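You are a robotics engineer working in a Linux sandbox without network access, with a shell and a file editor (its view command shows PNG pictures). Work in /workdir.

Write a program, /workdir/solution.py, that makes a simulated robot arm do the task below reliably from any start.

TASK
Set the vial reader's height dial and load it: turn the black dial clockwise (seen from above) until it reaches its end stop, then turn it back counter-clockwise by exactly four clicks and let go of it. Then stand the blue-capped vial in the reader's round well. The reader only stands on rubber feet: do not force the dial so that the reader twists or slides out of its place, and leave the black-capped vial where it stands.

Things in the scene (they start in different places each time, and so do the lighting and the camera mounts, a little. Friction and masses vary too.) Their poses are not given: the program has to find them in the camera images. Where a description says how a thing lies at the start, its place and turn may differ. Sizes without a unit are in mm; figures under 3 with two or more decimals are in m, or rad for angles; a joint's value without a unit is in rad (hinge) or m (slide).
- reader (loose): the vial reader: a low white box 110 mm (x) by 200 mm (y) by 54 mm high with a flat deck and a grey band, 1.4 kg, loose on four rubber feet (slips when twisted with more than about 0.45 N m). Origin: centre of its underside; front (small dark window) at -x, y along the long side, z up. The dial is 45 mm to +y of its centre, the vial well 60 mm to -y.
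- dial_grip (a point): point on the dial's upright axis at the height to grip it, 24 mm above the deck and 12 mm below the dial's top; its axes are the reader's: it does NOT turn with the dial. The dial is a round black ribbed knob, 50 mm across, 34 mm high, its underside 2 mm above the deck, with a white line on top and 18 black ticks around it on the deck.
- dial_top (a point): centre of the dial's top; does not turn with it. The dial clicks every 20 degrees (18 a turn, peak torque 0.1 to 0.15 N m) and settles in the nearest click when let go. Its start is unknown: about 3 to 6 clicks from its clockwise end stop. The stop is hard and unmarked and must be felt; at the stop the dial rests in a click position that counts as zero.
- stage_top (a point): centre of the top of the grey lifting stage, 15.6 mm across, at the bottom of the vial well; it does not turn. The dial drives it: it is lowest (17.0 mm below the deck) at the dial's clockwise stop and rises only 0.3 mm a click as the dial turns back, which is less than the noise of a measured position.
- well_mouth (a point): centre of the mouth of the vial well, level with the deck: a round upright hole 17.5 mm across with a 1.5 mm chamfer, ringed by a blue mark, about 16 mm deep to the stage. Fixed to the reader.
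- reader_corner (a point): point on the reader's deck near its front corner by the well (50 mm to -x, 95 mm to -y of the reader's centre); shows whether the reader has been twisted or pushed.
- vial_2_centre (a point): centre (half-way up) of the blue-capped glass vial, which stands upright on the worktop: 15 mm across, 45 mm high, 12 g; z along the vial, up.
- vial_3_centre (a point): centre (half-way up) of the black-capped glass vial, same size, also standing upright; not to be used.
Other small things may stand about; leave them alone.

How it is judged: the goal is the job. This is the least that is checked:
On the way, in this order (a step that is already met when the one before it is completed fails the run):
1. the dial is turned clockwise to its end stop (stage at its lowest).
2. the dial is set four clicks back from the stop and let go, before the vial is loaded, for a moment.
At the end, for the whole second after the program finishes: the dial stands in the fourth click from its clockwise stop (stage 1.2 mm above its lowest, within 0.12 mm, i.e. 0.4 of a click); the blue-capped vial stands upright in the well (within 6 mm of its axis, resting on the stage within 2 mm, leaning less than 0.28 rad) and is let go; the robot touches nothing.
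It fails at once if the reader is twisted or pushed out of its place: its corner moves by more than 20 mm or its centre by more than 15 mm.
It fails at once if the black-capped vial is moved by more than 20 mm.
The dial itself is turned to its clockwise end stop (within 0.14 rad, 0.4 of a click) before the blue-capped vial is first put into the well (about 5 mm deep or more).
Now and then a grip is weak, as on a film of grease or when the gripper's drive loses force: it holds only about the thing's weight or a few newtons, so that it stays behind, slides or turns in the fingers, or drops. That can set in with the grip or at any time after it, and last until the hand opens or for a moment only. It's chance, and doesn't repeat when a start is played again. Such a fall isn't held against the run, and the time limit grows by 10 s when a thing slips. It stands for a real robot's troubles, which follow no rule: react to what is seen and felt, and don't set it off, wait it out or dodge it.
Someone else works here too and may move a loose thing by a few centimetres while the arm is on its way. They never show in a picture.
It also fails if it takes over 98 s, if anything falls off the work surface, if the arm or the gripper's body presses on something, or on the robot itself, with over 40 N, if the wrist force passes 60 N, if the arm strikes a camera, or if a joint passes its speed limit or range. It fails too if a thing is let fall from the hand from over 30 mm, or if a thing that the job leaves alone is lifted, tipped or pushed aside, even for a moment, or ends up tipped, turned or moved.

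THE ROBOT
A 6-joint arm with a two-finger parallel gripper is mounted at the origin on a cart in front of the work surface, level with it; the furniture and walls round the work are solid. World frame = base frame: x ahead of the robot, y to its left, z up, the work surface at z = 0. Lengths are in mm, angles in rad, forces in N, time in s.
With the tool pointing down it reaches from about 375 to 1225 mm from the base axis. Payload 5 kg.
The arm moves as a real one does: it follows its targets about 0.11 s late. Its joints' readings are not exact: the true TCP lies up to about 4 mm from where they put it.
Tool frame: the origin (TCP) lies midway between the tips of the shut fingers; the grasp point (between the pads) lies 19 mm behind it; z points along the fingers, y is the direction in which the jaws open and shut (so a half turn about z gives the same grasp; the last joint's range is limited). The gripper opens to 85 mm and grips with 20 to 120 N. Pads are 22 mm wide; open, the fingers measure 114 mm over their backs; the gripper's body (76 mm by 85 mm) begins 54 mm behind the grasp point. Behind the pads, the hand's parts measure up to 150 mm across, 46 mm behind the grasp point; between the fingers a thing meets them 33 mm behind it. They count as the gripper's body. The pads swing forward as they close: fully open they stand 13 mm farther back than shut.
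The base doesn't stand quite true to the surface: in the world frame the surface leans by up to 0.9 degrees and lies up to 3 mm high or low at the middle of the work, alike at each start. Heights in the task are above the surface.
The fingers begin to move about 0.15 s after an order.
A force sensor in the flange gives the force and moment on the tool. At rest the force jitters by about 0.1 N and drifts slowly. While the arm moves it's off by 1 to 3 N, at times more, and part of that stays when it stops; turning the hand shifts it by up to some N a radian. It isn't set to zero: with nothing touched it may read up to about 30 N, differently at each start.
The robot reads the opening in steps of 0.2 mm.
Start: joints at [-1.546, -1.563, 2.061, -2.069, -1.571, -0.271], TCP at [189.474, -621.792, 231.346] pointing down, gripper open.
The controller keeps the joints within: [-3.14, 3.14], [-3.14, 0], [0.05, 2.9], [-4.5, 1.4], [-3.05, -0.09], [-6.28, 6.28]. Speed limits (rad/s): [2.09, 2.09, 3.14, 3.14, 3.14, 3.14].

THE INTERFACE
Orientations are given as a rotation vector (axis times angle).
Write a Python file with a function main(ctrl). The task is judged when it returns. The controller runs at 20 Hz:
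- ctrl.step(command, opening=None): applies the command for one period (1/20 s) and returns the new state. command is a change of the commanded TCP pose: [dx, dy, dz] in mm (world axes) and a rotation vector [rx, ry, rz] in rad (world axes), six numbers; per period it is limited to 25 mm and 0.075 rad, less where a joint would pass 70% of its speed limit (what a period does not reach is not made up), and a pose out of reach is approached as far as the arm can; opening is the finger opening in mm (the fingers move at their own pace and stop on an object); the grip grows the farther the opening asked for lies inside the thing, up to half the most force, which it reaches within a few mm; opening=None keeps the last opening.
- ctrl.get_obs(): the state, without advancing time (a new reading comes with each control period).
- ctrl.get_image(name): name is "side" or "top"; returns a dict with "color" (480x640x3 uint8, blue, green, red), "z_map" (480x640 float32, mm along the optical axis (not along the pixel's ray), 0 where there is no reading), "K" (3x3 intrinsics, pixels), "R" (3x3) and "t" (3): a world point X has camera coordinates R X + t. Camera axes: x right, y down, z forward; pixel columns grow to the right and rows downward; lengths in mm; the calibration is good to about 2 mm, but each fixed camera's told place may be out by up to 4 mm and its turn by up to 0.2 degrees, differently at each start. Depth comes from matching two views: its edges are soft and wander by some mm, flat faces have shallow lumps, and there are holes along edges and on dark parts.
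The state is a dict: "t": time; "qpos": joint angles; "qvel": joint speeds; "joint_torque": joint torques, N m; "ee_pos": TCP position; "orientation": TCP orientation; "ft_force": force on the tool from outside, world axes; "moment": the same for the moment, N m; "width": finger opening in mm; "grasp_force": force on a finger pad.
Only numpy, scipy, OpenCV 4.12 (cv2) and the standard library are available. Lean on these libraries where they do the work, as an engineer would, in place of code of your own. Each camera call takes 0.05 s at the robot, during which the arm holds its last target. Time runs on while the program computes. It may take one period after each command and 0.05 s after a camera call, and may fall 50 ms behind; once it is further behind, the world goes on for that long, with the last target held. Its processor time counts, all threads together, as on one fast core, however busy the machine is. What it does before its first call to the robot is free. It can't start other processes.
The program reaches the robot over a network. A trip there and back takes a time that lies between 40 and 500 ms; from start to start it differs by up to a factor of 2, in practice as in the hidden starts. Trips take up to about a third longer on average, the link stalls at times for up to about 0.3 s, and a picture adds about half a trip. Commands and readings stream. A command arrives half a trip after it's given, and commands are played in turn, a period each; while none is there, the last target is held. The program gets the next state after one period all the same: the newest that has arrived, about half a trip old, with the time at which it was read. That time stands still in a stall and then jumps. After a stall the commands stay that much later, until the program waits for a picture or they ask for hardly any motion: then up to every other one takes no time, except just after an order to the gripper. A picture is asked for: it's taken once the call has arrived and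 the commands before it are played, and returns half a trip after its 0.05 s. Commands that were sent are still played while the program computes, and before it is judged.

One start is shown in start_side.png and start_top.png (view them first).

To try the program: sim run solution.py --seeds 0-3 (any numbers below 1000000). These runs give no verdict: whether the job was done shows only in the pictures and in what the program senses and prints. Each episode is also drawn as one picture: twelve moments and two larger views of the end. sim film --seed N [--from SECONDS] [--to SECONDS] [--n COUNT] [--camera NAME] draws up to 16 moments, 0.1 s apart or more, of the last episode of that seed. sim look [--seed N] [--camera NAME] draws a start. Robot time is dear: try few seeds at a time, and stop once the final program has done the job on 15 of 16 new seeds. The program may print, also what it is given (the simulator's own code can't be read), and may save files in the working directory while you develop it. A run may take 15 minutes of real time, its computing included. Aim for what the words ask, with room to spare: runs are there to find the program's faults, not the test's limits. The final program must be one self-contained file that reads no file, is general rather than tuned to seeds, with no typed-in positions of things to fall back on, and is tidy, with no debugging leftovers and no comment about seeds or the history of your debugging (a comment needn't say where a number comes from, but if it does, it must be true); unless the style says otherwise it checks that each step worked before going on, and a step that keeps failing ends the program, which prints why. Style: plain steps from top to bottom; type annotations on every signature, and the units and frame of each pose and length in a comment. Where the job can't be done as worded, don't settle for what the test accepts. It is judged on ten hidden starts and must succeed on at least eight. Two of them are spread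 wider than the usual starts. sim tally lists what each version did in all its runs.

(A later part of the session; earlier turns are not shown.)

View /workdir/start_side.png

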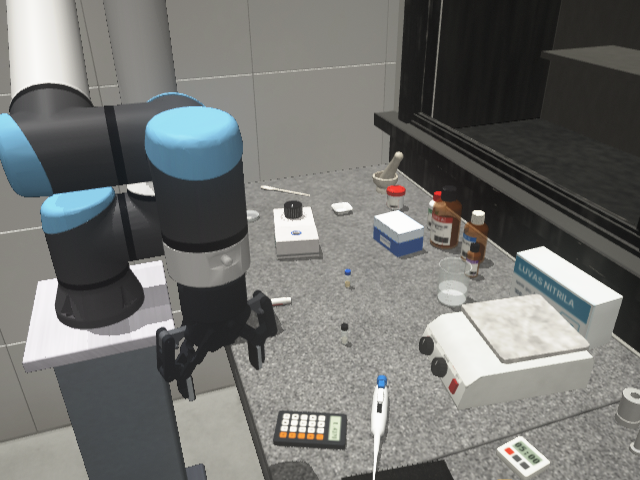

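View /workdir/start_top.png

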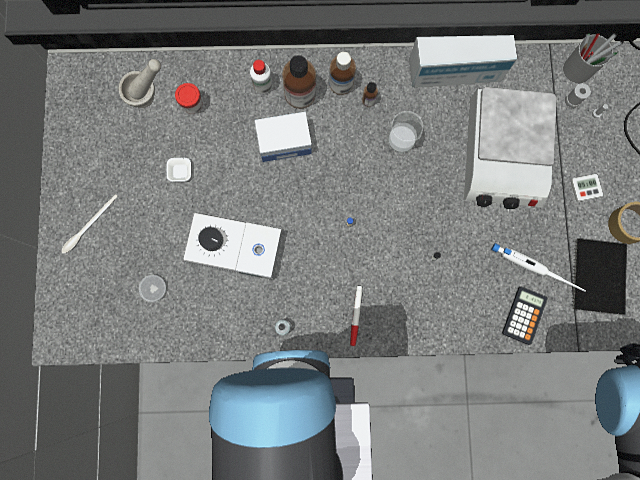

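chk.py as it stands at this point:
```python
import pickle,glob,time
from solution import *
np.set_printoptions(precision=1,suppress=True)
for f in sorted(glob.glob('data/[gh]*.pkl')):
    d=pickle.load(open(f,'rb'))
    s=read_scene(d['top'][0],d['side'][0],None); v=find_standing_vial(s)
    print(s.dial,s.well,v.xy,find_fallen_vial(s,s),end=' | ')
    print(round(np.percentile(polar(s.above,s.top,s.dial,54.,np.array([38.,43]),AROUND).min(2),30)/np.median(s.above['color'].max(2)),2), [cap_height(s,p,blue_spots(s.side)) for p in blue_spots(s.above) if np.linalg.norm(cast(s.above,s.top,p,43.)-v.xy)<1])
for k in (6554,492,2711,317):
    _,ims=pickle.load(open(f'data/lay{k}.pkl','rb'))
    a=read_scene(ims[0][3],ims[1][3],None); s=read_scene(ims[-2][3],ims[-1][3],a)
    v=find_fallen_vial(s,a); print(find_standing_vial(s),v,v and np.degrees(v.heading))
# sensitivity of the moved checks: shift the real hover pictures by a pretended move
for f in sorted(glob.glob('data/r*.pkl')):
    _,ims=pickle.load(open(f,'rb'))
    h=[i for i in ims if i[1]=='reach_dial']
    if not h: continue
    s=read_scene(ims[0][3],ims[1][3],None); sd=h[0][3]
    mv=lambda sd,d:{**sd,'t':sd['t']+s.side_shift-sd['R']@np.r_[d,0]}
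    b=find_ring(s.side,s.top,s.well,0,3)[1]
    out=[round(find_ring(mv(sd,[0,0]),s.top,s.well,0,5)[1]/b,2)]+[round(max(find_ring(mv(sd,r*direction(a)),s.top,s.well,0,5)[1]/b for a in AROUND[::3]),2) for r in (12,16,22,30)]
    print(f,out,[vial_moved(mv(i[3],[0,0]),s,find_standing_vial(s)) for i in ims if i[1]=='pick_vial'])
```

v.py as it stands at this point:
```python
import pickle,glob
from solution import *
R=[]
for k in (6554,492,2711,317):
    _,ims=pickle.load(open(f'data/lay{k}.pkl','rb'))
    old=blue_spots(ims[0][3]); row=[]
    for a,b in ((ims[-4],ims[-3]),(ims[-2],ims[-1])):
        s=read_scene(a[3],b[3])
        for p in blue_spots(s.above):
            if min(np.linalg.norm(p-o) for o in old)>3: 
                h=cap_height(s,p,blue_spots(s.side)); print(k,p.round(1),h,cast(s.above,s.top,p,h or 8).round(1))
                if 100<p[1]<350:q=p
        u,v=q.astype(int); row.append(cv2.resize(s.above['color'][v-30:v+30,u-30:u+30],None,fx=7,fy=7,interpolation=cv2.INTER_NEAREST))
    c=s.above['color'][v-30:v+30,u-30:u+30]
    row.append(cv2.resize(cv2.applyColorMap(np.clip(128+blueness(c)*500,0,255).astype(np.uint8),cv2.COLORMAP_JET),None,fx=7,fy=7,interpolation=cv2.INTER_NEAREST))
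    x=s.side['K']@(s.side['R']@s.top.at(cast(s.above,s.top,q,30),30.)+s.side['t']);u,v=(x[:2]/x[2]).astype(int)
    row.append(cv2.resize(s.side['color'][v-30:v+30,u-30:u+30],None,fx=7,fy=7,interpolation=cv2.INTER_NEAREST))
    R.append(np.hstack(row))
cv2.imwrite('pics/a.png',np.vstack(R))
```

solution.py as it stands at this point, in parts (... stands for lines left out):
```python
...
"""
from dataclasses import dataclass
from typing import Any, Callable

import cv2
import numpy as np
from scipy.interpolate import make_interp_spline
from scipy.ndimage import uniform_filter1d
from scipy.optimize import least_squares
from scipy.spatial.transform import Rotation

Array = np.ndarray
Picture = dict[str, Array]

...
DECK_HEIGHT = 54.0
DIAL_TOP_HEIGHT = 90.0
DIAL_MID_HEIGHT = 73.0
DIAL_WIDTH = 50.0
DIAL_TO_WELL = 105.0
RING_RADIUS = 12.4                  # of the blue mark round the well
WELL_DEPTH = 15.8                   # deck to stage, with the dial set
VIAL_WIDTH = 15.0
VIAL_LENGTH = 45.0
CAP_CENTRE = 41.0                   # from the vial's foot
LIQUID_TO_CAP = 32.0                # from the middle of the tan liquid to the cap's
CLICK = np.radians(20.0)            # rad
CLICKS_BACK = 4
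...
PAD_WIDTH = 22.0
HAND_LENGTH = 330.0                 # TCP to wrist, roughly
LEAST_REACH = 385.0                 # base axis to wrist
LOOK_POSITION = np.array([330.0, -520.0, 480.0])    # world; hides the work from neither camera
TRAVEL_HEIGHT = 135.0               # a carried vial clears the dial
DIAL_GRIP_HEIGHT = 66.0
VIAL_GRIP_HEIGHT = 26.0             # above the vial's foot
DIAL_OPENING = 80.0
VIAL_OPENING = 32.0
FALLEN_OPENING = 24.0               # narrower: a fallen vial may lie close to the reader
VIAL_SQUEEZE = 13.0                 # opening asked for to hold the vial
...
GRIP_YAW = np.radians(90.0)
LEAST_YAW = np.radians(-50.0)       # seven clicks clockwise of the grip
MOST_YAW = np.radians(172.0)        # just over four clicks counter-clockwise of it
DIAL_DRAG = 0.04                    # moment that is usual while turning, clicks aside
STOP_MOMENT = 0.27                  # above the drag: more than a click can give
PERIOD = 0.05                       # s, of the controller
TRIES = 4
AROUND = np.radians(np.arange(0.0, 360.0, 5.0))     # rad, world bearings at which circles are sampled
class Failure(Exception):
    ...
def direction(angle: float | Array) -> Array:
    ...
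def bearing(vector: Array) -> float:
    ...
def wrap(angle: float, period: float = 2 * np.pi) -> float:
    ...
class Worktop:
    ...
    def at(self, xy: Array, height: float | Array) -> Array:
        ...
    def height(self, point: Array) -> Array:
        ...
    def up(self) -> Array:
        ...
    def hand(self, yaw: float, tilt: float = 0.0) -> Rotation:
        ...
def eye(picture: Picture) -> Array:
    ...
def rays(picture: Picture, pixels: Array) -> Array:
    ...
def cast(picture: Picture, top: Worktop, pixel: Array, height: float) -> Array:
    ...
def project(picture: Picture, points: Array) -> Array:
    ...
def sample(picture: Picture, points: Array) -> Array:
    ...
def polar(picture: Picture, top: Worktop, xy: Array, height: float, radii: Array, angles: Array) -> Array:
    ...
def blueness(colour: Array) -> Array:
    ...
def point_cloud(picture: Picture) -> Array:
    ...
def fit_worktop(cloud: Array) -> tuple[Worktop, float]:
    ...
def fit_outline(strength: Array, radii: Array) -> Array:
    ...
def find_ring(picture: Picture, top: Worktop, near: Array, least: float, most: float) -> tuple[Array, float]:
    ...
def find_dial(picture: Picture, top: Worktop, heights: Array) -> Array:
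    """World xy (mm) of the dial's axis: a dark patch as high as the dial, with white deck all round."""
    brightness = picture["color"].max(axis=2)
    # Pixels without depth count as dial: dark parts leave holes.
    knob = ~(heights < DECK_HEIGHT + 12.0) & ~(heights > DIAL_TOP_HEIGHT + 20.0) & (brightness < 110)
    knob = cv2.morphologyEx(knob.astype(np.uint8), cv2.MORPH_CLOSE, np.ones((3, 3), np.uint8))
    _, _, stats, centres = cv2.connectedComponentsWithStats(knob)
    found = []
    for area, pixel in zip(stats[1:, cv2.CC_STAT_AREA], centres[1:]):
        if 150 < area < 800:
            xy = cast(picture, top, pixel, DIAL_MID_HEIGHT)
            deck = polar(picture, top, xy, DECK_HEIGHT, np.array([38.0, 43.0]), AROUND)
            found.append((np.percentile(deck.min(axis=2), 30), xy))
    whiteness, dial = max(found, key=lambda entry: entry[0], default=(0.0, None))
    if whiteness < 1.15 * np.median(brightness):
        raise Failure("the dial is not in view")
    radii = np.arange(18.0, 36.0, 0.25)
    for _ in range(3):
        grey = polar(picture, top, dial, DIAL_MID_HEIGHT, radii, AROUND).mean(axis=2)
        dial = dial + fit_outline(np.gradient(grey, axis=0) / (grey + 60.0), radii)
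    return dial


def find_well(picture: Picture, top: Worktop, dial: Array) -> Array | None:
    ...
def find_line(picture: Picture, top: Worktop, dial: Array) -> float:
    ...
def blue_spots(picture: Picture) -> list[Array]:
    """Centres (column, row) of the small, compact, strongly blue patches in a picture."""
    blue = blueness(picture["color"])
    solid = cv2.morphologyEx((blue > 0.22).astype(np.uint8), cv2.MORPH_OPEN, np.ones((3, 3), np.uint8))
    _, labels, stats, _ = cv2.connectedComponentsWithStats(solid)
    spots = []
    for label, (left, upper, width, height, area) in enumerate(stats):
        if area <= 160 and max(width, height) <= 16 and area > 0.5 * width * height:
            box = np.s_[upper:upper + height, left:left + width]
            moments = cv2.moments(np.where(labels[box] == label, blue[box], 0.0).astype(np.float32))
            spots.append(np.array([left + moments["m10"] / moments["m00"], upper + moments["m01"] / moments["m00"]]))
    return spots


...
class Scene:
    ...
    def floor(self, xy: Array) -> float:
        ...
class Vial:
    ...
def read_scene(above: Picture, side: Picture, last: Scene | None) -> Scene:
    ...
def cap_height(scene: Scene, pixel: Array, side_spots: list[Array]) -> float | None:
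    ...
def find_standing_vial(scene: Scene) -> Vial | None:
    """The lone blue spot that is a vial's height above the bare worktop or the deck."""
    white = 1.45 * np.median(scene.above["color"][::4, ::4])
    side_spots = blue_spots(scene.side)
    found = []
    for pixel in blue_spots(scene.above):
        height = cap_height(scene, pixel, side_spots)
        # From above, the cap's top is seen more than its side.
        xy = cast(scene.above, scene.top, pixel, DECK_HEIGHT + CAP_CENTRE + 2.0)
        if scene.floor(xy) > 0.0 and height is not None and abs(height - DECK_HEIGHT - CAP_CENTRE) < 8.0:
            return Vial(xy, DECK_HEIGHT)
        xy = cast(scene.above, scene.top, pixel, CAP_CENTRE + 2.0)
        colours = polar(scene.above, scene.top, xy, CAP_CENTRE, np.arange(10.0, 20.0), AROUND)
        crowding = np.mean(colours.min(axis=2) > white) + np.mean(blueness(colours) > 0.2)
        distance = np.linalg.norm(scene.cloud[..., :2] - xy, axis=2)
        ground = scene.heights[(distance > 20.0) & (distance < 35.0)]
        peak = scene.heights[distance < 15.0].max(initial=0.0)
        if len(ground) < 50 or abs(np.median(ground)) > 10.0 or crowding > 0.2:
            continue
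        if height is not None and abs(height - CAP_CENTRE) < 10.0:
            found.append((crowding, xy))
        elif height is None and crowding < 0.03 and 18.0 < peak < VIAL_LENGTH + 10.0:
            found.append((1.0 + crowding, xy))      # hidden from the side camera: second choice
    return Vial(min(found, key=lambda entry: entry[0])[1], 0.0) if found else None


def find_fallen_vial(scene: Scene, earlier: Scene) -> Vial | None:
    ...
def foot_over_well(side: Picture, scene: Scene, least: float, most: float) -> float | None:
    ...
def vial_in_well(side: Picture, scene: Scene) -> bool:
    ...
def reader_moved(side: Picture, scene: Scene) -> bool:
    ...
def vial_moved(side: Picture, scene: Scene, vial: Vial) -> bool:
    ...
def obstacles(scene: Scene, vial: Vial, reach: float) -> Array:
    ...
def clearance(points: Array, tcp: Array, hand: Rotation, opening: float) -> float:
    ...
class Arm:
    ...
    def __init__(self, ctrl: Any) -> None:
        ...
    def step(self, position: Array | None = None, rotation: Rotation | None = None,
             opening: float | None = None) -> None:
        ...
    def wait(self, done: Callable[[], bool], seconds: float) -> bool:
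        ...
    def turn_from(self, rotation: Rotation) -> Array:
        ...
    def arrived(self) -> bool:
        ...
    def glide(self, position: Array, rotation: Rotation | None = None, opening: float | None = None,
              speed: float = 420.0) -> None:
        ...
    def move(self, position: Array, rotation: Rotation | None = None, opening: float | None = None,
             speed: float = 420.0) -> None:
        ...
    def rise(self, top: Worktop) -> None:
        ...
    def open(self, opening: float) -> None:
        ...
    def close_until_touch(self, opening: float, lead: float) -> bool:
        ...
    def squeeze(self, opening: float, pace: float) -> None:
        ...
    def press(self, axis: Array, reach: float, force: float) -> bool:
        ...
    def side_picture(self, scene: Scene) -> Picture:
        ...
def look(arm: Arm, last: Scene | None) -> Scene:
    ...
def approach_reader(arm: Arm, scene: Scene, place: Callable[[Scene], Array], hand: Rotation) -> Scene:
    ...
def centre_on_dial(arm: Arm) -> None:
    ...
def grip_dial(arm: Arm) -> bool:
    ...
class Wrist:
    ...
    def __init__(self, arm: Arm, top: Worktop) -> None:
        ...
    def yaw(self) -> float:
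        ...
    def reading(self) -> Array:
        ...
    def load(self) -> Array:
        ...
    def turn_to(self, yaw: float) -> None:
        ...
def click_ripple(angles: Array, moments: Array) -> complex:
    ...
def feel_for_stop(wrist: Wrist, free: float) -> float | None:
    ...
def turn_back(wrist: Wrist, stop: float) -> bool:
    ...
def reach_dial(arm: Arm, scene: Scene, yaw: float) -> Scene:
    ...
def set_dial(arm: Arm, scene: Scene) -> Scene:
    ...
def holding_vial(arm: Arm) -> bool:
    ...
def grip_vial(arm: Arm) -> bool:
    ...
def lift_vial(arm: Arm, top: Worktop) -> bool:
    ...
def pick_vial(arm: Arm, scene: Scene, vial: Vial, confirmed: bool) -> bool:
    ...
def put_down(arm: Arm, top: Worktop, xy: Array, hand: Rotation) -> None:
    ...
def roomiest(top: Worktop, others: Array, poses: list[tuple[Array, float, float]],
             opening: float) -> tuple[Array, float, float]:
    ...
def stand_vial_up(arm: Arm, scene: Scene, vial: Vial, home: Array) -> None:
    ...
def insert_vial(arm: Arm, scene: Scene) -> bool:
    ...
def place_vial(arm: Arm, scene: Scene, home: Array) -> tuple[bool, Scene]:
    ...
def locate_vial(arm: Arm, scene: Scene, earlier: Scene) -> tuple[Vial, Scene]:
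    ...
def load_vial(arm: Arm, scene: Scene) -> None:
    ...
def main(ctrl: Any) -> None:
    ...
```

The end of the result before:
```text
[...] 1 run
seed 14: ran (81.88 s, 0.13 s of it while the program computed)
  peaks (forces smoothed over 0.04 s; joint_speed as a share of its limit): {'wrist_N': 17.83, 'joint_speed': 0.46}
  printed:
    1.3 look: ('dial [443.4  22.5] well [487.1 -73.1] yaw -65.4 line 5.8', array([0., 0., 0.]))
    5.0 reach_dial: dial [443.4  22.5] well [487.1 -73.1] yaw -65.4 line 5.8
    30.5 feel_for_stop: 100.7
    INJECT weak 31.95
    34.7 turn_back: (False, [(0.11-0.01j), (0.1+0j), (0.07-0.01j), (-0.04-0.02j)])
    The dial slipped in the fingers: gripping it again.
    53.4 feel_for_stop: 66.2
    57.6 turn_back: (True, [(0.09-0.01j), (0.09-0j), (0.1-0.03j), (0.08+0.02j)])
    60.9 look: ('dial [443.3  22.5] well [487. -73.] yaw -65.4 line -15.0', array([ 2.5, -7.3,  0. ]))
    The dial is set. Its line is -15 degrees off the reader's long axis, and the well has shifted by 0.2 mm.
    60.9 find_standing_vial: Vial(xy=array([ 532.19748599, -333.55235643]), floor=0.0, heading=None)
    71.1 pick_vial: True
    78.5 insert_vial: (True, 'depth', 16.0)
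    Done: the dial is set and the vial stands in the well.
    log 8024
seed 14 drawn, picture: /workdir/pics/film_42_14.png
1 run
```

```bash
cd /workdir; cat > v.py <<'E'
import pickle,glob,per
from solution import *
T=[]
for f in sorted(glob.glob('data/[gh]*.pkl')):
    d=pickle.load(open(f,'rb')); s=read_scene(d['top'][0],d['side'][0],None)
    tb=np.r_[s.top.slope,-s.top.slope@s.top.middle]
    e=per.edge_yaw(s.above,tb,s.dial,s.well)
    print(s.dial.round(1),'lat err at dial',round((e[1]+e[3])/2,2),'at well',round((e[1]+e[3])/2+105*np.radians(e[0]+e[2])/2,2),'len',np.linalg.norm(s.well-s.dial).round(2),np.degrees(s.line).round(1))
    st=np.arange(-42,42.,.2); im=sample(s.above,s.top.at(s.dial+np.stack(np.meshgrid(st,st),-1),90.)).astype(np.uint8)
    cv2.circle(im,(210,210),125,(0,0,255));cv2.circle(im,(210,210),2,(0,0,255))
    T.append(im)
cv2.imwrite('pics/a.png',np.vstack([np.hstack(T[i:i+4]) for i in range(0,16,4)]))
E
python3 v.py
```

View /workdir/pics/a.png

```text
[526.2 211.8] lat err at dial 0.18 at well -0.36 len 104.29 21.9
[593.2 182.9] lat err at dial -0.19 at well -0.52 len 105.03 -8.0
[626.  141.7] lat err at dial -0.28 at well -0.63 len 105.13 7.1
[524.9  79.1] lat err at dial -0.27 at well -0.32 len 105.04 -20.4
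[582.5 154.4] lat err at dial -0.18 at well -0.16 len 104.64 7.9
[521.1 225.5] lat err at dial -0.17 at well -0.16 len 105.14 5.5
[501.  111.3] lat err at dial -0.32 at well -0.41 len 104.77 -24.3
[497. 145.] lat err at dial -0.36 at well -0.25 len 104.87 22.7
[595.9 212.2] lat err at dial -0.06 at well -0.29 len 104.96 -22.9
[559.8 155.8] lat err at dial -0.11 at well -0.16 len 105.02 -8.8
[566.9 127.3] lat err at dial 0.09 at well -0.49 len 105.2 2.6
[642.2 142. ] lat err at dial -0.01 at well -0.21 len 104.62 -6.3
[562.2   7.3] lat err at dial 0.16 at well -0.09 len 105.22 29.4
[523.4  -9.1] lat err at dial -0.39 at well -0.36 len 104.74 12.7
[443.5  22.5] lat err at dial -1.42 at well -0.82 len 105.15 5.6
[514.4  30.4] lat err at dial 0.0 at well -0.23 len 104.69 -18.9
```

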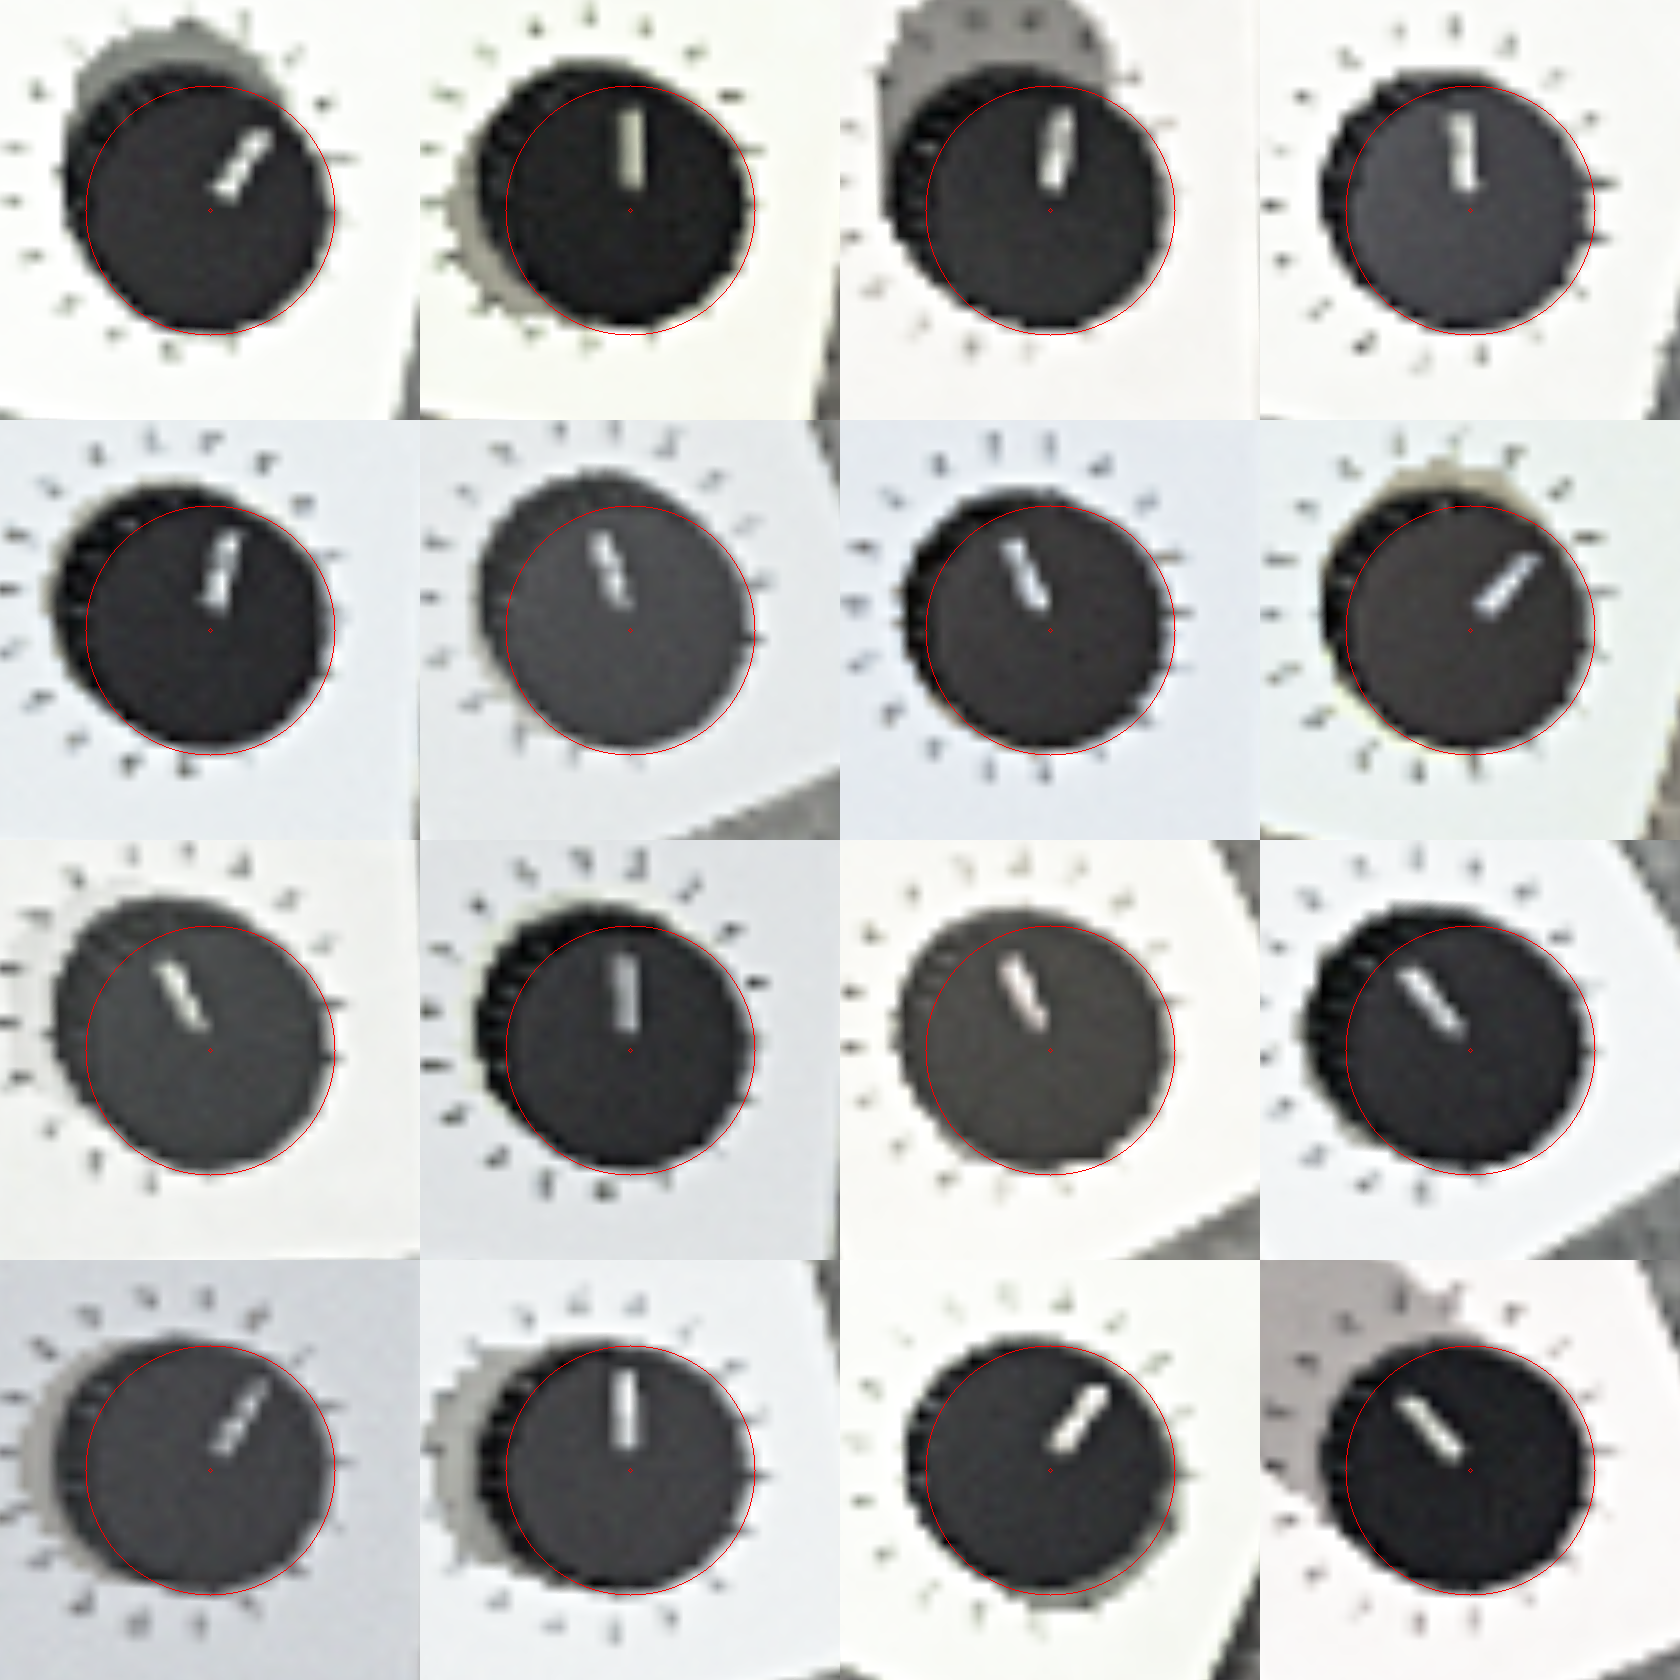

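```bash
cd /workdir; cat > v.py <<'E'
import pickle,glob,per
from solution import *
S=[]
for f in sorted(glob.glob('data/[gh]*.pkl')):
    d=pickle.load(open(f,'rb')); S.append(read_scene(d['top'][0],d['side'][0],None))
radii = np.arange(18.0, 36.0, 0.25)
np.set_printoptions(precision=1,suppress=True,linewidth=200)
for cap in (50,70,90,120,300):
  for div in (0,1):
    A=[];B=[]
    for s in S:
        dial=s.dial
        for _ in range(3):
            g=polar(s.above,s.top,dial,73.,radii,AROUND).mean(2); g=np.minimum(g,np.median(g[0])+cap)
            dial=dial+fit_outline(np.gradient(g,axis=0)/((g+60) if div else 1),radii)
        tb=np.r_[s.top.slope,-s.top.slope@s.top.middle]; e=per.edge_yaw(s.above,tb,dial,s.well)
        A.append(-105*np.radians(e[0]+e[2])/2);B.append(np.linalg.norm(s.well-dial)-105)
    print(cap,div,np.array(A),np.round([np.std(A),np.mean(B),np.std(B)],2).tolist())
E
python3 v.py
```

```text
50 0 [ 0.3  0.3  0.5  0.2  0.2  0.2  0.3  0.   0.4  0.3  0.5  0.4  0.6  0.4 -0.3  0.3] [0.2, -0.02, 0.23]
50 1 [ 0.2  0.2  0.4  0.2  0.1  0.2  0.2 -0.   0.3  0.3  0.5  0.3  0.5  0.3 -0.3  0.3] [0.19, 0.01, 0.22]
70 0 [ 0.3  0.3  0.5  0.2  0.1  0.2  0.2  0.   0.3  0.2  0.5  0.4  0.5  0.4 -0.3  0.3] [0.21, -0.05, 0.24]
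70 1 [ 0.3  0.2  0.4  0.1  0.1  0.2  0.2 -0.1  0.3  0.2  0.5  0.3  0.5  0.2 -0.3  0.3] [0.19, -0.0, 0.22]
90 0 [ 0.4  0.3  0.6  0.1  0.   0.1  0.2  0.   0.3  0.2  0.5  0.3  0.4  0.3 -0.5  0.2] [0.24, -0.08, 0.25]
90 1 [ 0.3  0.3  0.4  0.1  0.1  0.1  0.1 -0.1  0.3  0.2  0.5  0.3  0.4  0.1 -0.3  0.3] [0.19, -0.01, 0.22]
120 0 [ 0.5  0.3  0.6  0.1 -0.   0.1  0.2 -0.1  0.3  0.1  0.5  0.3  0.4  0.5 -0.8  0.2] [0.33, -0.13, 0.29]
120 1 [ 0.4  0.3  0.4  0.  -0.   0.   0.2 -0.1  0.3  0.1  0.5  0.2  0.3  0.  -0.4  0.2] [0.23, -0.04, 0.21]
300 0 [ 1.1  1.1  0.4  0.2 -0.  -0.1  0.  -0.   0.1 -0.1  0.6  0.4  0.4  0.3 -1.3  0. ] [0.52, -0.2, 0.53]
300 1 [ 0.6  0.4  0.4  0.  -0.  -0.   0.1 -0.1  0.2  0.   0.6  0.2  0.2 -0.  -0.6  0.2] [0.28, -0.09, 0.25]
```

```bash
cd /workdir; python3 - <<'E'
s=open('solution.py').read()
a='''        dial = dial + fit_outline(np.gradient(grey, axis=0) / (grey + 60.0), radii)
'''
assert a in s
s=s.replace(a,'''        grey = np.minimum(grey, np.median(grey[0]) + 70.0)      # the deck counts the same in shadow as in light
        dial = dial + fit_outline(np.gradient(grey, axis=0), radii)
''')
open('solution.py','w').write(s)
E
sim run solution.py --seeds 100-107
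```

```text
seed 100: ran (59.84 s, 0.06 s of it while the program computed)
  peaks (forces smoothed over 0.04 s; joint_speed as a share of its limit): {'wrist_N': 13.27, 'joint_speed': 0.44}
  printed:
    The dial is set. Its line is -11 degrees off the reader's long axis, and the well has shifted by 0.2 mm.
    Done: the dial is set and the vial stands in the well.
seed 101: ran (66.08 s, 0.11 s of it while the program computed)
  peaks (forces smoothed over 0.04 s; joint_speed as a share of its limit): {'wrist_N': 17.21, 'joint_speed': 0.44}
  printed:
    The dial is set. Its line is -11 degrees off the reader's long axis, and the well has shifted by 0.1 mm.
    Done: the dial is set and the vial stands in the well.
seed 102: ran (51.89 s, 0.67 s of it while the program computed)
  peaks (forces smoothed over 0.04 s; joint_speed as a share of its limit): {'wrist_N': 13.84, 'joint_speed': 0.44}; upsets: ['vial_2 was moved 26 mm at 44.0 s']
  printed:
    The dial is set. Its line is -11 degrees off the reader's long axis, and the well has shifted by 0.1 mm.
    The vial seems to have been moved.
    Given up: the blue-capped vial is not in view.
seed 103: stopped at 41.63 s: the program stopped with an error, or used up its computing time (41.63 s)
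  peaks (forces smoothed over 0.04 s; joint_speed as a share of its limit): {'wrist_N': 19.24, 'joint_speed': 0.44}
  printed:
    Traceback (most recent call last):
      File "/workdir/solution.py", line 913, in main
        load_vial(arm, scene)
        ~~~~~~~~~^^^^^^^^^^^^
      File "/workdir/solution.py", line 888, in load_vial
        vial, scene = locate_vial(arm, scene, scene)
                      ~~~~~~~~~~~^^^^^^^^^^^^^^^^^^^
      File "/workdir/solution.py", line 879, in locate_vial
        vial = find_standing_vial(scene) or find_fallen_vial(scene, earlier)
               ~~~~~~~~~~~~~~~~~~^^^^^^^
      File "/workdir/solution.py", line 317, in find_standing_vial
        for pixel in blue_spots(scene.above):
                     ~~~~~~~~~~^^^^^^^^^^^^^
      File "/workdir/solution.py", line 244, in blue_spots
        spots.append(np.array([left + moments["m10"] / moments["m00"], upper + moments["m01"] / moments["m00"]]))
                                      ~~~~~~~~~~~~~~~^~~~~~~~~~~~~~~~
    ZeroDivisionError: float division by zero
    The dial is set. Its line is -12 degrees off the reader's long axis, and the well has shifted by 0.1 mm.
seed 104: ran (59.06 s, 0.12 s of it while the program computed)
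  peaks (forces smoothed over 0.04 s; joint_speed as a share of its limit): {'wrist_N': 22.2, 'joint_speed': 0.44}
  printed:
    The dial is set. Its line is -10 degrees off the reader's long axis, and the well has shifted by 0.0 mm.
    Done: the dial is set and the vial stands in the well.
seed 105: ran (61.68 s, 0.36 s of it while the program computed)
  peaks (forces smoothed over 0.04 s; joint_speed as a share of its limit): {'wrist_N': 14.96, 'joint_speed': 0.45}; upsets: ['vial_2 was moved 29 mm at 38.6 s']
  printed:
    The dial is set. Its line is -10 degrees off the reader's long axis, and the well has shifted by 0.1 mm.
    The vial seems to have been moved.
    Done: the dial is set and the vial stands in the well.
seed 106: ran (63.81 s, 0.12 s of it while the program computed)
  peaks (forces smoothed over 0.04 s; joint_speed as a share of its limit): {'wrist_N': 16.17, 'joint_speed': 0.44}
  printed:
    The dial is set. Its line is -12 degrees off the reader's long axis, and the well has shifted by 0.2 mm.
    Done: the dial is set and the vial stands in the well.
seed 107: ran (55.56 s, 0.17 s of it while the program computed)
  peaks (forces smoothed over 0.04 s; joint_speed as a share of its limit): {'wrist_N': 21.96, 'joint_speed': 0.44}
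  printed:
    The dial is set. Its line is -9 degrees off the reader's long axis, and the well has shifted by 0.1 mm.
    Done: the dial is set and the vial stands in the well.
seed 100 drawn, picture: /workdir/pics/film_50_100.png
seed 101 drawn, picture: /workdir/pics/film_50_101.png
seed 102 drawn, picture: /workdir/pics/film_50_102.png
seed 103 drawn, picture: /workdir/pics/film_50_103.png
seed 104 drawn, picture: /workdir/pics/film_50_104.png
seed 105 drawn, picture: /workdir/pics/film_50_105.png
seed 106 drawn, picture: /workdir/pics/film_50_106.png
seed 107 drawn, picture: /workdir/pics/film_50_107.png
8 run
```

```bash
cd /workdir; sim film --seed 102 --from 42 --to 47 --n 4 --camera top
```

View /workdir/pics/film_50_102.png

```text
picture: /workdir/pics/part_2_102.png
```

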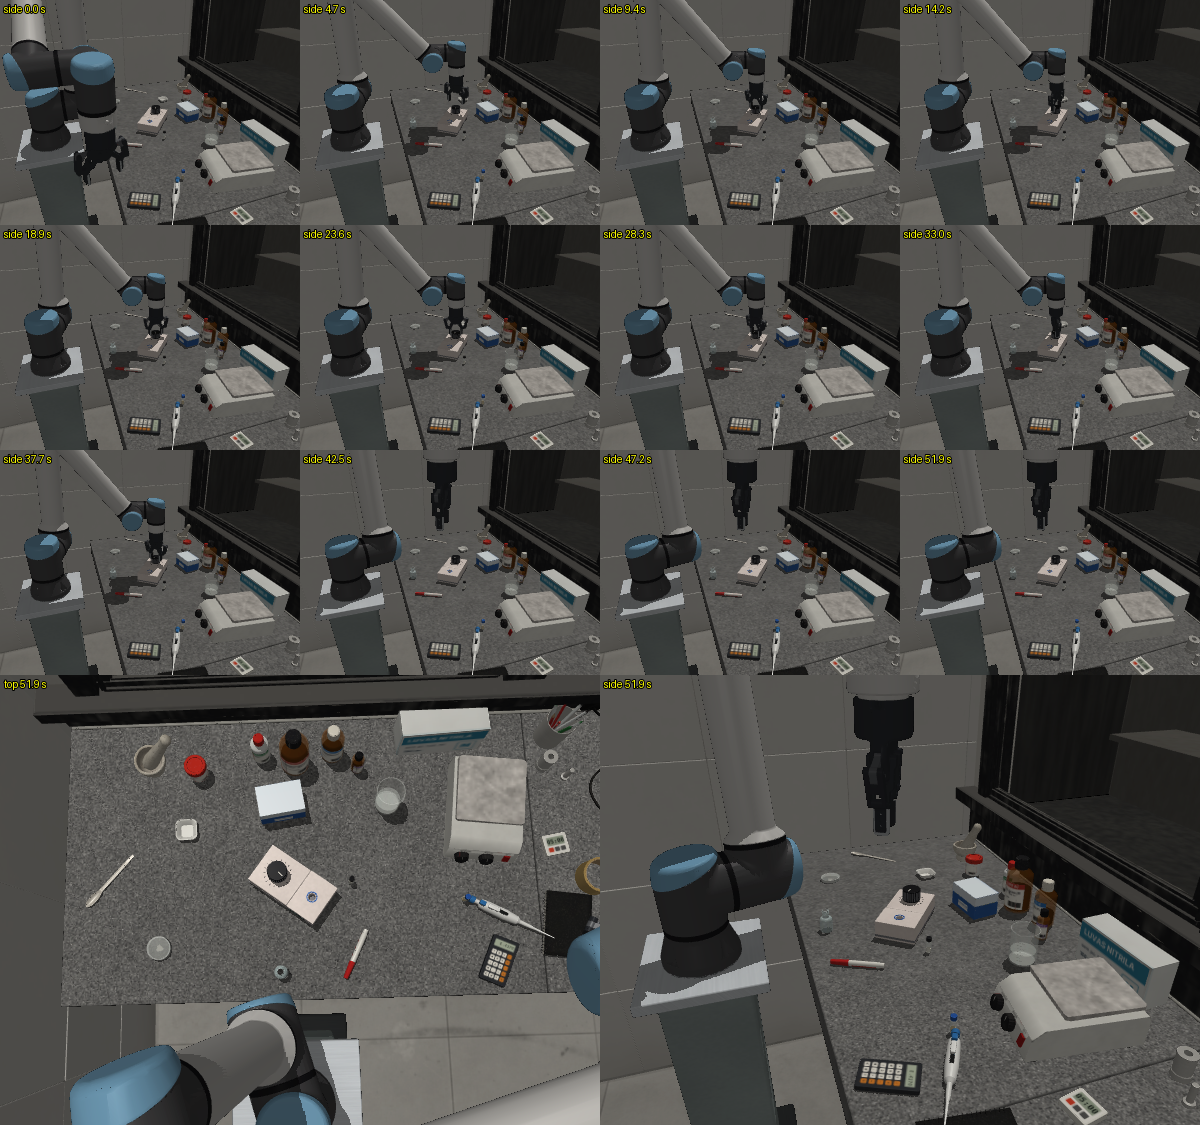

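```bash
cd /workdir; python3 - <<'E'
s=open('solution.py').read()
a=s[s.index('            moments = cv2.moments('):s.index('    return spots')]
s=s.replace(a,'''            row, column = center_of_mass(np.where(labels[box] == label, blue[box], 0.0))
            spots.append(np.array([left + column, upper + row]))
''').replace("import uniform_filter1d","import center_of_mass, uniform_filter1d")
open('solution.py','w').write(s)
E
cat > h3.txt <<'E'
def _main(ctrl):
    arm=Arm(ctrl); scene=look(arm,None); v=find_standing_vial(scene)
    arm.move(scene.top.at(v.xy,85.),scene.top.hand(0.),32.); arm.side_picture(scene); look(arm,scene)
E
cat solution.py wrap.txt h3.txt > t.py; sim run t.py --seeds 102 | tee o.txt; cp data/r$(awk '/log/{print $2}' o.txt).pkl data/s102.pkl; cat > v.py <<'E'
import pickle,glob
from solution import *
_,ims=pickle.load(open('data/s102.pkl','rb'))
a=read_scene(ims[0][3],ims[1][3],None);s=read_scene(ims[-2][3],ims[-1][3],a);v=find_standing_vial(a)
R=[]
for sc in (a,s):
    row=[]
    for p in (sc.above,sc.side):
        u,w=project(p,sc.top.at(v.xy,30.)).astype(int); c=p['color'][w-30:w+30,u-30:u+30]
        f=c.astype(float); hue=(f[...,0]-f[...,1])/(f[...,0]-f[...,2]+1e-3); hue[blueness(c)<.2]=0
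        row+=[c,cv2.applyColorMap(np.clip(hue*255,0,255).astype(np.uint8),cv2.COLORMAP_JET)]
        if p is sc.above: hh=cv2.applyColorMap(np.clip(np.nan_to_num(sc.heights[w-30:w+30,u-30:u+30])*5,0,255).astype(np.uint8),cv2.COLORMAP_JET)
    R.append(np.hstack(row+[hh]))
cv2.imwrite('pics/a.png',cv2.resize(np.vstack(R),None,fx=6,fy=6,interpolation=cv2.INTER_NEAREST))
for f in sorted(glob.glob('data/[gh]*.pkl')):
    d=pickle.load(open(f,'rb')); s=read_scene(d['top'][0],d['side'][0],None);o=[]
    for p in blue_spots(s.above):
        xy=cast(s.above,s.top,p,41.)
        if 350<xy[0]<750 and xy[1]<-50:
            c=np.median(s.above['color'][round(p[1])-1:round(p[1])+2,round(p[0])-1:round(p[0])+2].reshape(-1,3),0); o.append((xy.round().tolist(),c.tolist(),round(float((c[0]-c[1])/(c[0]-c[2])),2)))
    print(o)
E
python3 v.py
```

View /workdir/pics/a.png

```text
seed 102: ran (7.62 s, 0.09 s of it while the program computed)
  peaks (forces smoothed over 0.04 s; joint_speed as a share of its limit): {'wrist_N': 1.84, 'joint_speed': 0.25}; upsets: ['vial_2 was moved 26 mm at 2.9 s']
  printed:
    1.3 look: ('dial [571.   33.2] well [508.6 -50.7] yaw -126.6 line 11.9', array([0., 0., 0.]))
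    1.3 find_standing_vial: Vial(xy=array([ 522.83675007, -449.47527429]), floor=0.0, heading=None)
    5.9 look: ('dial [571.   33.1] well [508.6 -50.7] yaw -126.6 line 11.7', array([0., 0., 0.]))
    log 12828
seed 102 drawn, picture: /workdir/pics/film_51_102.png
1 run
[([596.0, -171.0], [195.0, 105.0, 56.0], 0.65), ([488.0, -454.0], [208.0, 138.0, 68.0], 0.5), ([479.0, -480.0], [201.0, 132.0, 64.0], 0.5)]
[([484.0, -449.0], [178.0, 121.0, 62.0], 0.49), ([475.0, -475.0], [185.0, 128.0, 63.0], 0.47), ([465.0, -200.0], [177.0, 99.0, 52.0], 0.62)]
[([626.0, -260.0], [186.0, 99.0, 53.0], 0.65), ([490.0, -454.0], [206.0, 136.0, 67.0], 0.5), ([481.0, -479.0], [199.0, 131.0, 65.0], 0.51)]
[([487.0, -458.0], [211.0, 136.0, 70.0], 0.53), ([478.0, -484.0], [212.0, 137.0, 70.0], 0.53), ([460.0, -259.0], [206.0, 110.0, 59.0], 0.65)]
[([498.0, -198.0], [216.0, 114.0, 58.0], 0.65), ([481.0, -452.0], [221.0, 145.0, 71.0], 0.51), ([471.0, -477.0], [222.0, 147.0, 72.0], 0.5)]
[([486.0, -453.0], [222.0, 148.0, 80.0], 0.52), ([476.0, -478.0], [230.0, 155.0, 84.0], 0.51), ([474.0, -87.0], [218.0, 121.0, 73.0], 0.67)]
[([593.0, -318.0], [206.0, 109.0, 60.0], 0.66), ([484.0, -453.0], [203.0, 136.0, 71.0], 0.51), ([475.0, -479.0], [214.0, 145.0, 73.0], 0.49)]
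[([485.0, -455.0], [214.0, 150.0, 76.0], 0.46), ([476.0, -481.0], [214.0, 150.0, 71.0], 0.45), ([452.0, -329.0], [206.0, 115.0, 63.0], 0.64)]
[([672.0, -196.0], [193.0, 109.0, 65.0], 0.66), ([489.0, -455.0], [202.0, 138.0, 77.0], 0.51), ([479.0, -480.0], [213.0, 143.0, 75.0], 0.51)]
[([541.0, -446.0], [179.0, 92.0, 46.0], 0.65), ([489.0, -453.0], [186.0, 122.0, 61.0], 0.51), ([480.0, -479.0], [191.0, 124.0, 61.0], 0.52)]
[([487.0, -452.0], [206.0, 138.0, 69.0], 0.5), ([477.0, -478.0], [214.0, 142.0, 71.0], 0.5), ([436.0, -88.0], [198.0, 113.0, 70.0], 0.66)]
[([485.0, -452.0], [203.0, 134.0, 64.0], 0.5), ([476.0, -478.0], [222.0, 143.0, 69.0], 0.52), ([442.0, -243.0], [221.0, 116.0, 59.0], 0.65)]
[([489.0, -457.0], [198.0, 129.0, 69.0], 0.53), ([479.0, -483.0], [194.0, 126.0, 69.0], 0.54), ([407.0, -351.0], [188.0, 100.0, 61.0], 0.69)]
[([630.0, -213.0], [214.0, 112.0, 57.0], 0.65), ([491.0, -453.0], [198.0, 132.0, 66.0], 0.5), ([482.0, -478.0], [217.0, 140.0, 66.0], 0.51)]
[([533.0, -334.0], [198.0, 110.0, 59.0], 0.63), ([485.0, -450.0], [210.0, 141.0, 71.0], 0.5), ([477.0, -476.0], [217.0, 142.0, 71.0], 0.51)]
[([569.0, -291.0], [184.0, 97.0, 51.0], 0.65), ([481.0, -454.0], [185.0, 122.0, 62.0], 0.51), ([472.0, -480.0], [199.0, 129.0, 63.0], 0.51)]
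```

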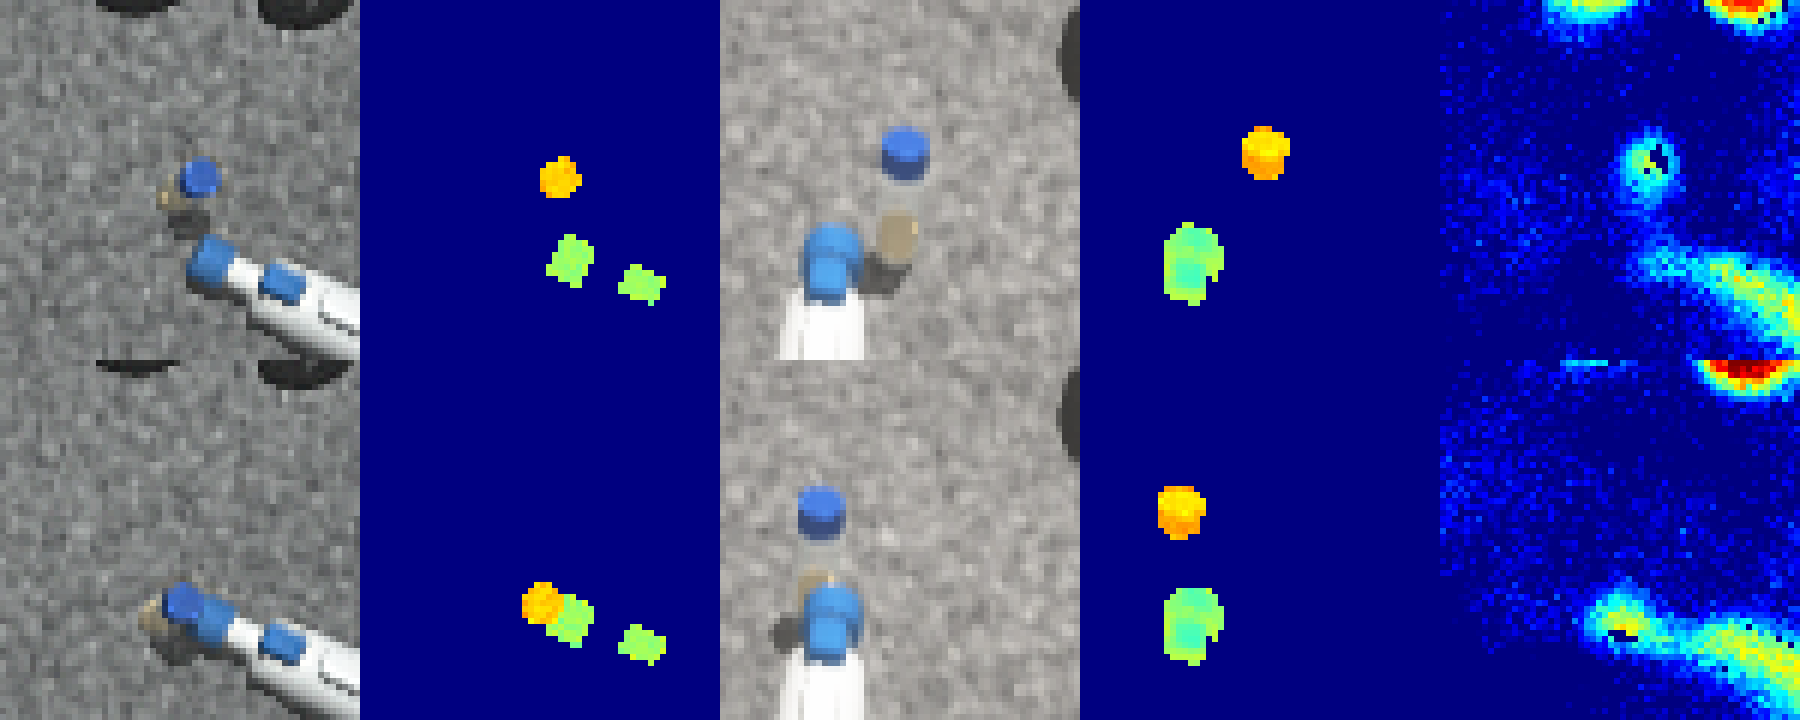

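```bash
cd /workdir; python3 - <<'E'
s=open('solution.py').read()
def rep(a,b):
    global s
    assert s.count(a)==1,a
    s=s.replace(a,b)
rep('''small, compact, strongly blue patches in a picture."""
    blue = blueness(picture["color"])
    solid = cv2.morphologyEx((blue > 0.22).astype(np.uint8), cv2.MORPH_OPEN, np.ones((3, 3), np.uint8))
''','''small, compact patches of the cap's blue in a picture."""
    blue = blueness(picture["color"])
    hue = cv2.cvtColor(picture["color"].astype(np.float32), cv2.COLOR_BGR2HSV)[..., 0]   # degrees
    # The cap is royal blue, at a hue of about 219; greener blues belong to other things.
    mask = ((blue > 0.22) & (hue > 214.0)).astype(np.uint8)
    solid = cv2.morphologyEx(mask, cv2.MORPH_OPEN, np.ones((3, 3), np.uint8))
''')
rep('"""The lone blue spot that is a vial\'s height above the bare worktop or the deck."""','"""The blue spot that is a vial\'s height above the worktop or the deck; of several, the least crowded."""')
rep("> 10.0 or crowding > 0.2:","> 12.0:")
open('solution.py','w').write(s)
E
cat > chk.py <<'E'
import pickle,glob,time
from solution import *
np.set_printoptions(precision=1,suppress=True)
def hue(p,s,v):
    u,w=np.round(project(p,s.top.at(v.xy,41.))).astype(int); c=p['color'][w-5:w+6,u-5:u+6]
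    h=cv2.cvtColor(c.astype(np.float32),cv2.COLOR_BGR2HSV)[...,0][blueness(c)>.22]; return np.percentile(h,[5,50])
def rep(s):
    v=find_standing_vial(s)
    print(v.xy,hue(s.above,s,v),hue(s.side,s,v),len(blue_spots(s.above)),[cap_height(s,p,blue_spots(s.side)) for p in blue_spots(s.above) if np.linalg.norm(cast(s.above,s.top,p,43.)-v.xy)<1]); return v
for f in sorted(glob.glob('data/[gh]*.pkl')):
    d=pickle.load(open(f,'rb')); rep(read_scene(d['top'][0],d['side'][0],None))
for k in (6554,492,2711,317):
    _,ims=pickle.load(open(f'data/lay{k}.pkl','rb'))
    a=read_scene(ims[0][3],ims[1][3],None); s=read_scene(ims[-2][3],ims[-1][3],a)
    print(find_standing_vial(s),find_fallen_vial(s,a))
_,ims=pickle.load(open('data/s102.pkl','rb'))
a=read_scene(ims[0][3],ims[1][3],None);s=read_scene(ims[-2][3],ims[-1][3],a);rep(a);v=rep(s)
print([round(clearance(obstacles(s,v,130.),s.top.at(v.xy,26.),s.top.hand(y),32.)) for y in np.radians(np.arange(-90,90,10))])
for f in sorted(glob.glob('data/r*.pkl')):
    _,ims=pickle.load(open(f,'rb')); s=None;o=[]
    for i,x in enumerate(ims):
        if x[2]=='top': s=read_scene(x[3],ims[i+1][3],s)
        if x[1]=='pick_vial': o.append(vial_moved({**x[3],'t':x[3]['t']+s.side_shift},s,find_standing_vial(s)))
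    print(o,end='')
E
python3 chk.py
```

```text
[ 595.3 -170.7] [217.5 219.3] [217.4 219.3] 6 [40.22610877295406]
[ 465.2 -199.4] [216.6 217.8] [216.4 218.2] 1 [41.04679524335091]
[ 625. -260.] [217.5 219. ] [217.4 219.4] 2 [38.55933155928019]
[ 460.  -258.5] [218.3 219.6] [216.3 219.5] 4 [41.19181333722559]
[ 497.6 -198. ] [215.7 219. ] [218.3 220.2] 2 [38.87355931546374]
[474.1 -86.8] [217.1 219.8] [216.3 219.2] 1 [40.961336048602064]
[ 592.7 -317.4] [215.9 218.9] [216.4 218.9] 2 [37.6400942714659]
[ 451.2 -328.5] [217.  218.4] [218.5 220.1] 1 [41.920968267050796]
[ 671.8 -196.1] [218.7 220.1] [217.6 219.7] 3 [39.08320236749579]
[ 540.3 -445.6] [217.2 219.5] [218.2 220.7] 2 [41.59210956708753]
[435.4 -88.1] [218.4 220.1] [221.4 222.6] 3 [42.47164669526475]
[ 441.4 -243.4] [214.4 219.5] [217.8 219.7] 4 [41.82455598491351]
[ 406.9 -350.4] [218.2 221.4] [218.  220.1] 1 [40.226774313469924]
[ 629.8 -212.7] [216.9 219.2] [218.9 221.6] 1 [40.52530100502495]
[ 532.2 -333.7] [218.1 219.4] [217.3 218.7] 3 [40.9101211517894]
[ 568.3 -290.4] [218.5 219.5] [219.7 221.4] 3 [39.48360932000764]
None Vial(xy=array([548.1, -45.4]), floor=0.0, heading=np.float64(3.0019663134302466))
None Vial(xy=array([ 665.7, -125.4]), floor=0.0, heading=np.float64(0.3665191429188095))
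None Vial(xy=array([481.8, -11.1]), floor=54.0, heading=np.float64(-1.239183768915975))
None Vial(xy=array([514. ,  23.1]), floor=54.0, heading=np.float64(-0.8203047484373354))
[ 522.8 -449.5] [219.1 220.2] [218.1 220.5] 4 [44.38048850387771]
[ 498.  -441.7] [210.6 219.5] [218.2 220.7] 4 [44.98554577578774]
[15, 12, 9, 6, 1, 0, 0, 0, 0, 0, 3, 7, 11, 14, 15, 17, 18, 17]
[][False][False][False, False][False][True, False][True, False][False][False][True, False][False][False][False][True, False][False][False][False, False]
```

```bash
cd /workdir; sim run solution.py --seeds 102,103 | grep -v drawn;  sim run solution.py --seeds 200-207 | grep -v -e drawn -e printed
```

```text
seed 102: ran (67.68 s, 0.21 s of it while the program computed)
  peaks (forces smoothed over 0.04 s; joint_speed as a share of its limit): {'wrist_N': 22.39, 'joint_speed': 0.44}; upsets: ['vial_2 was moved 26 mm at 43.9 s']
  printed:
    The dial is set. Its line is -11 degrees off the reader's long axis, and the well has shifted by 0.1 mm.
    The vial seems to have been moved.
    Done: the dial is set and the vial stands in the well.
seed 103: ran (67.26 s, 0.06 s of it while the program computed)
  peaks (forces smoothed over 0.04 s; joint_speed as a share of its limit): {'wrist_N': 23.2, 'joint_speed': 0.44}; upsets: ['vial_2 was moved 18 mm at 42.7 s']
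  printed:
    The dial is set. Its line is -12 degrees off the reader's long axis, and the well has shifted by 0.1 mm.
    The vial seems to have been moved.
    Done: the dial is set and the vial stands in the well.
2 run
seed 200: ran (56.68 s, 0.05 s of it while the program computed)
  peaks (forces smoothed over 0.04 s; joint_speed as a share of its limit): {'wrist_N': 18.6, 'joint_speed': 0.44}
    The dial is set. Its line is -10 degrees off the reader's long axis, and the well has shifted by 0.1 mm.
    Done: the dial is set and the vial stands in the well.
seed 201: ran (61.52 s, 0.07 s of it while the program computed)
  peaks (forces smoothed over 0.04 s; joint_speed as a share of its limit): {'wrist_N': 12.39, 'joint_speed': 0.45}
    The dial is set. Its line is -11 degrees off the reader's long axis, and the well has shifted by 0.1 mm.
    Done: the dial is set and the vial stands in the well.
seed 202: ran (75.03 s, 0.07 s of it while the program computed)
  peaks (forces smoothed over 0.04 s; joint_speed as a share of its limit): {'wrist_N': 22.51, 'joint_speed': 0.45}
    The dial is set. Its line is -10 degrees off the reader's long axis, and the well has shifted by 0.2 mm.
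    Done: the dial is set and the vial stands in the well.
seed 203: ran (65.81 s, 0.17 s of it while the program computed)
  peaks (forces smoothed over 0.04 s; joint_speed as a share of its limit): {'wrist_N': 20.53, 'joint_speed': 0.45}; upsets: ['vial_2 was moved 23 mm at 41.7 s']
    The dial is set. Its line is -12 degrees off the reader's long axis, and the well has shifted by 0.1 mm.
    The vial seems to have been moved.
    Done: the dial is set and the vial stands in the well.
seed 204: ran (54.82 s, 0.07 s of it while the program computed)
  peaks (forces smoothed over 0.04 s; joint_speed as a share of its limit): {'wrist_N': 12.58, 'joint_speed': 0.44}
    The dial is set. Its line is -13 degrees off the reader's long axis, and the well has shifted by 0.1 mm.
    Done: the dial is set and the vial stands in the well.
seed 205: ran (71.03 s, 0.15 s of it while the program computed)
  peaks (forces smoothed over 0.04 s; joint_speed as a share of its limit): {'wrist_N': 17.14, 'joint_speed': 0.44}; upsets: ['vial_2 was moved 21 mm at 45.0 s']
    The dial is set. Its line is -13 degrees off the reader's long axis, and the well has shifted by 0.1 mm.
    The vial seems to have been moved.
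    Done: the dial is set and the vial stands in the well.
seed 206: ran (78.78 s, 0.07 s of it while the program computed)
  peaks (forces smoothed over 0.04 s; joint_speed as a share of its limit): {'wrist_N': 12.41, 'joint_speed': 0.45}; upsets: ['vial_2 was moved 22 mm at 43.3 s']
    The dial is set. Its line is -9 degrees off the reader's long axis, and the well has shifted by 0.2 mm.
    The vial seems to have been moved.
    The vial stayed behind.
    Done: the dial is set and the vial stands in the well.
seed 207: ran (69.14 s, 0.12 s of it while the program computed)
  peaks (forces smoothed over 0.04 s; joint_speed as a share of its limit): {'wrist_N': 20.58, 'joint_speed': 0.45}; upsets: ['vial_2 was moved 16 mm at 44.3 s']
    The dial is set. Its line is -9 degrees off the reader's long axis, and the well has shifted by 0.1 mm.
    The vial seems to have been moved.
    Done: the dial is set and the vial stands in the well.
8 run
```

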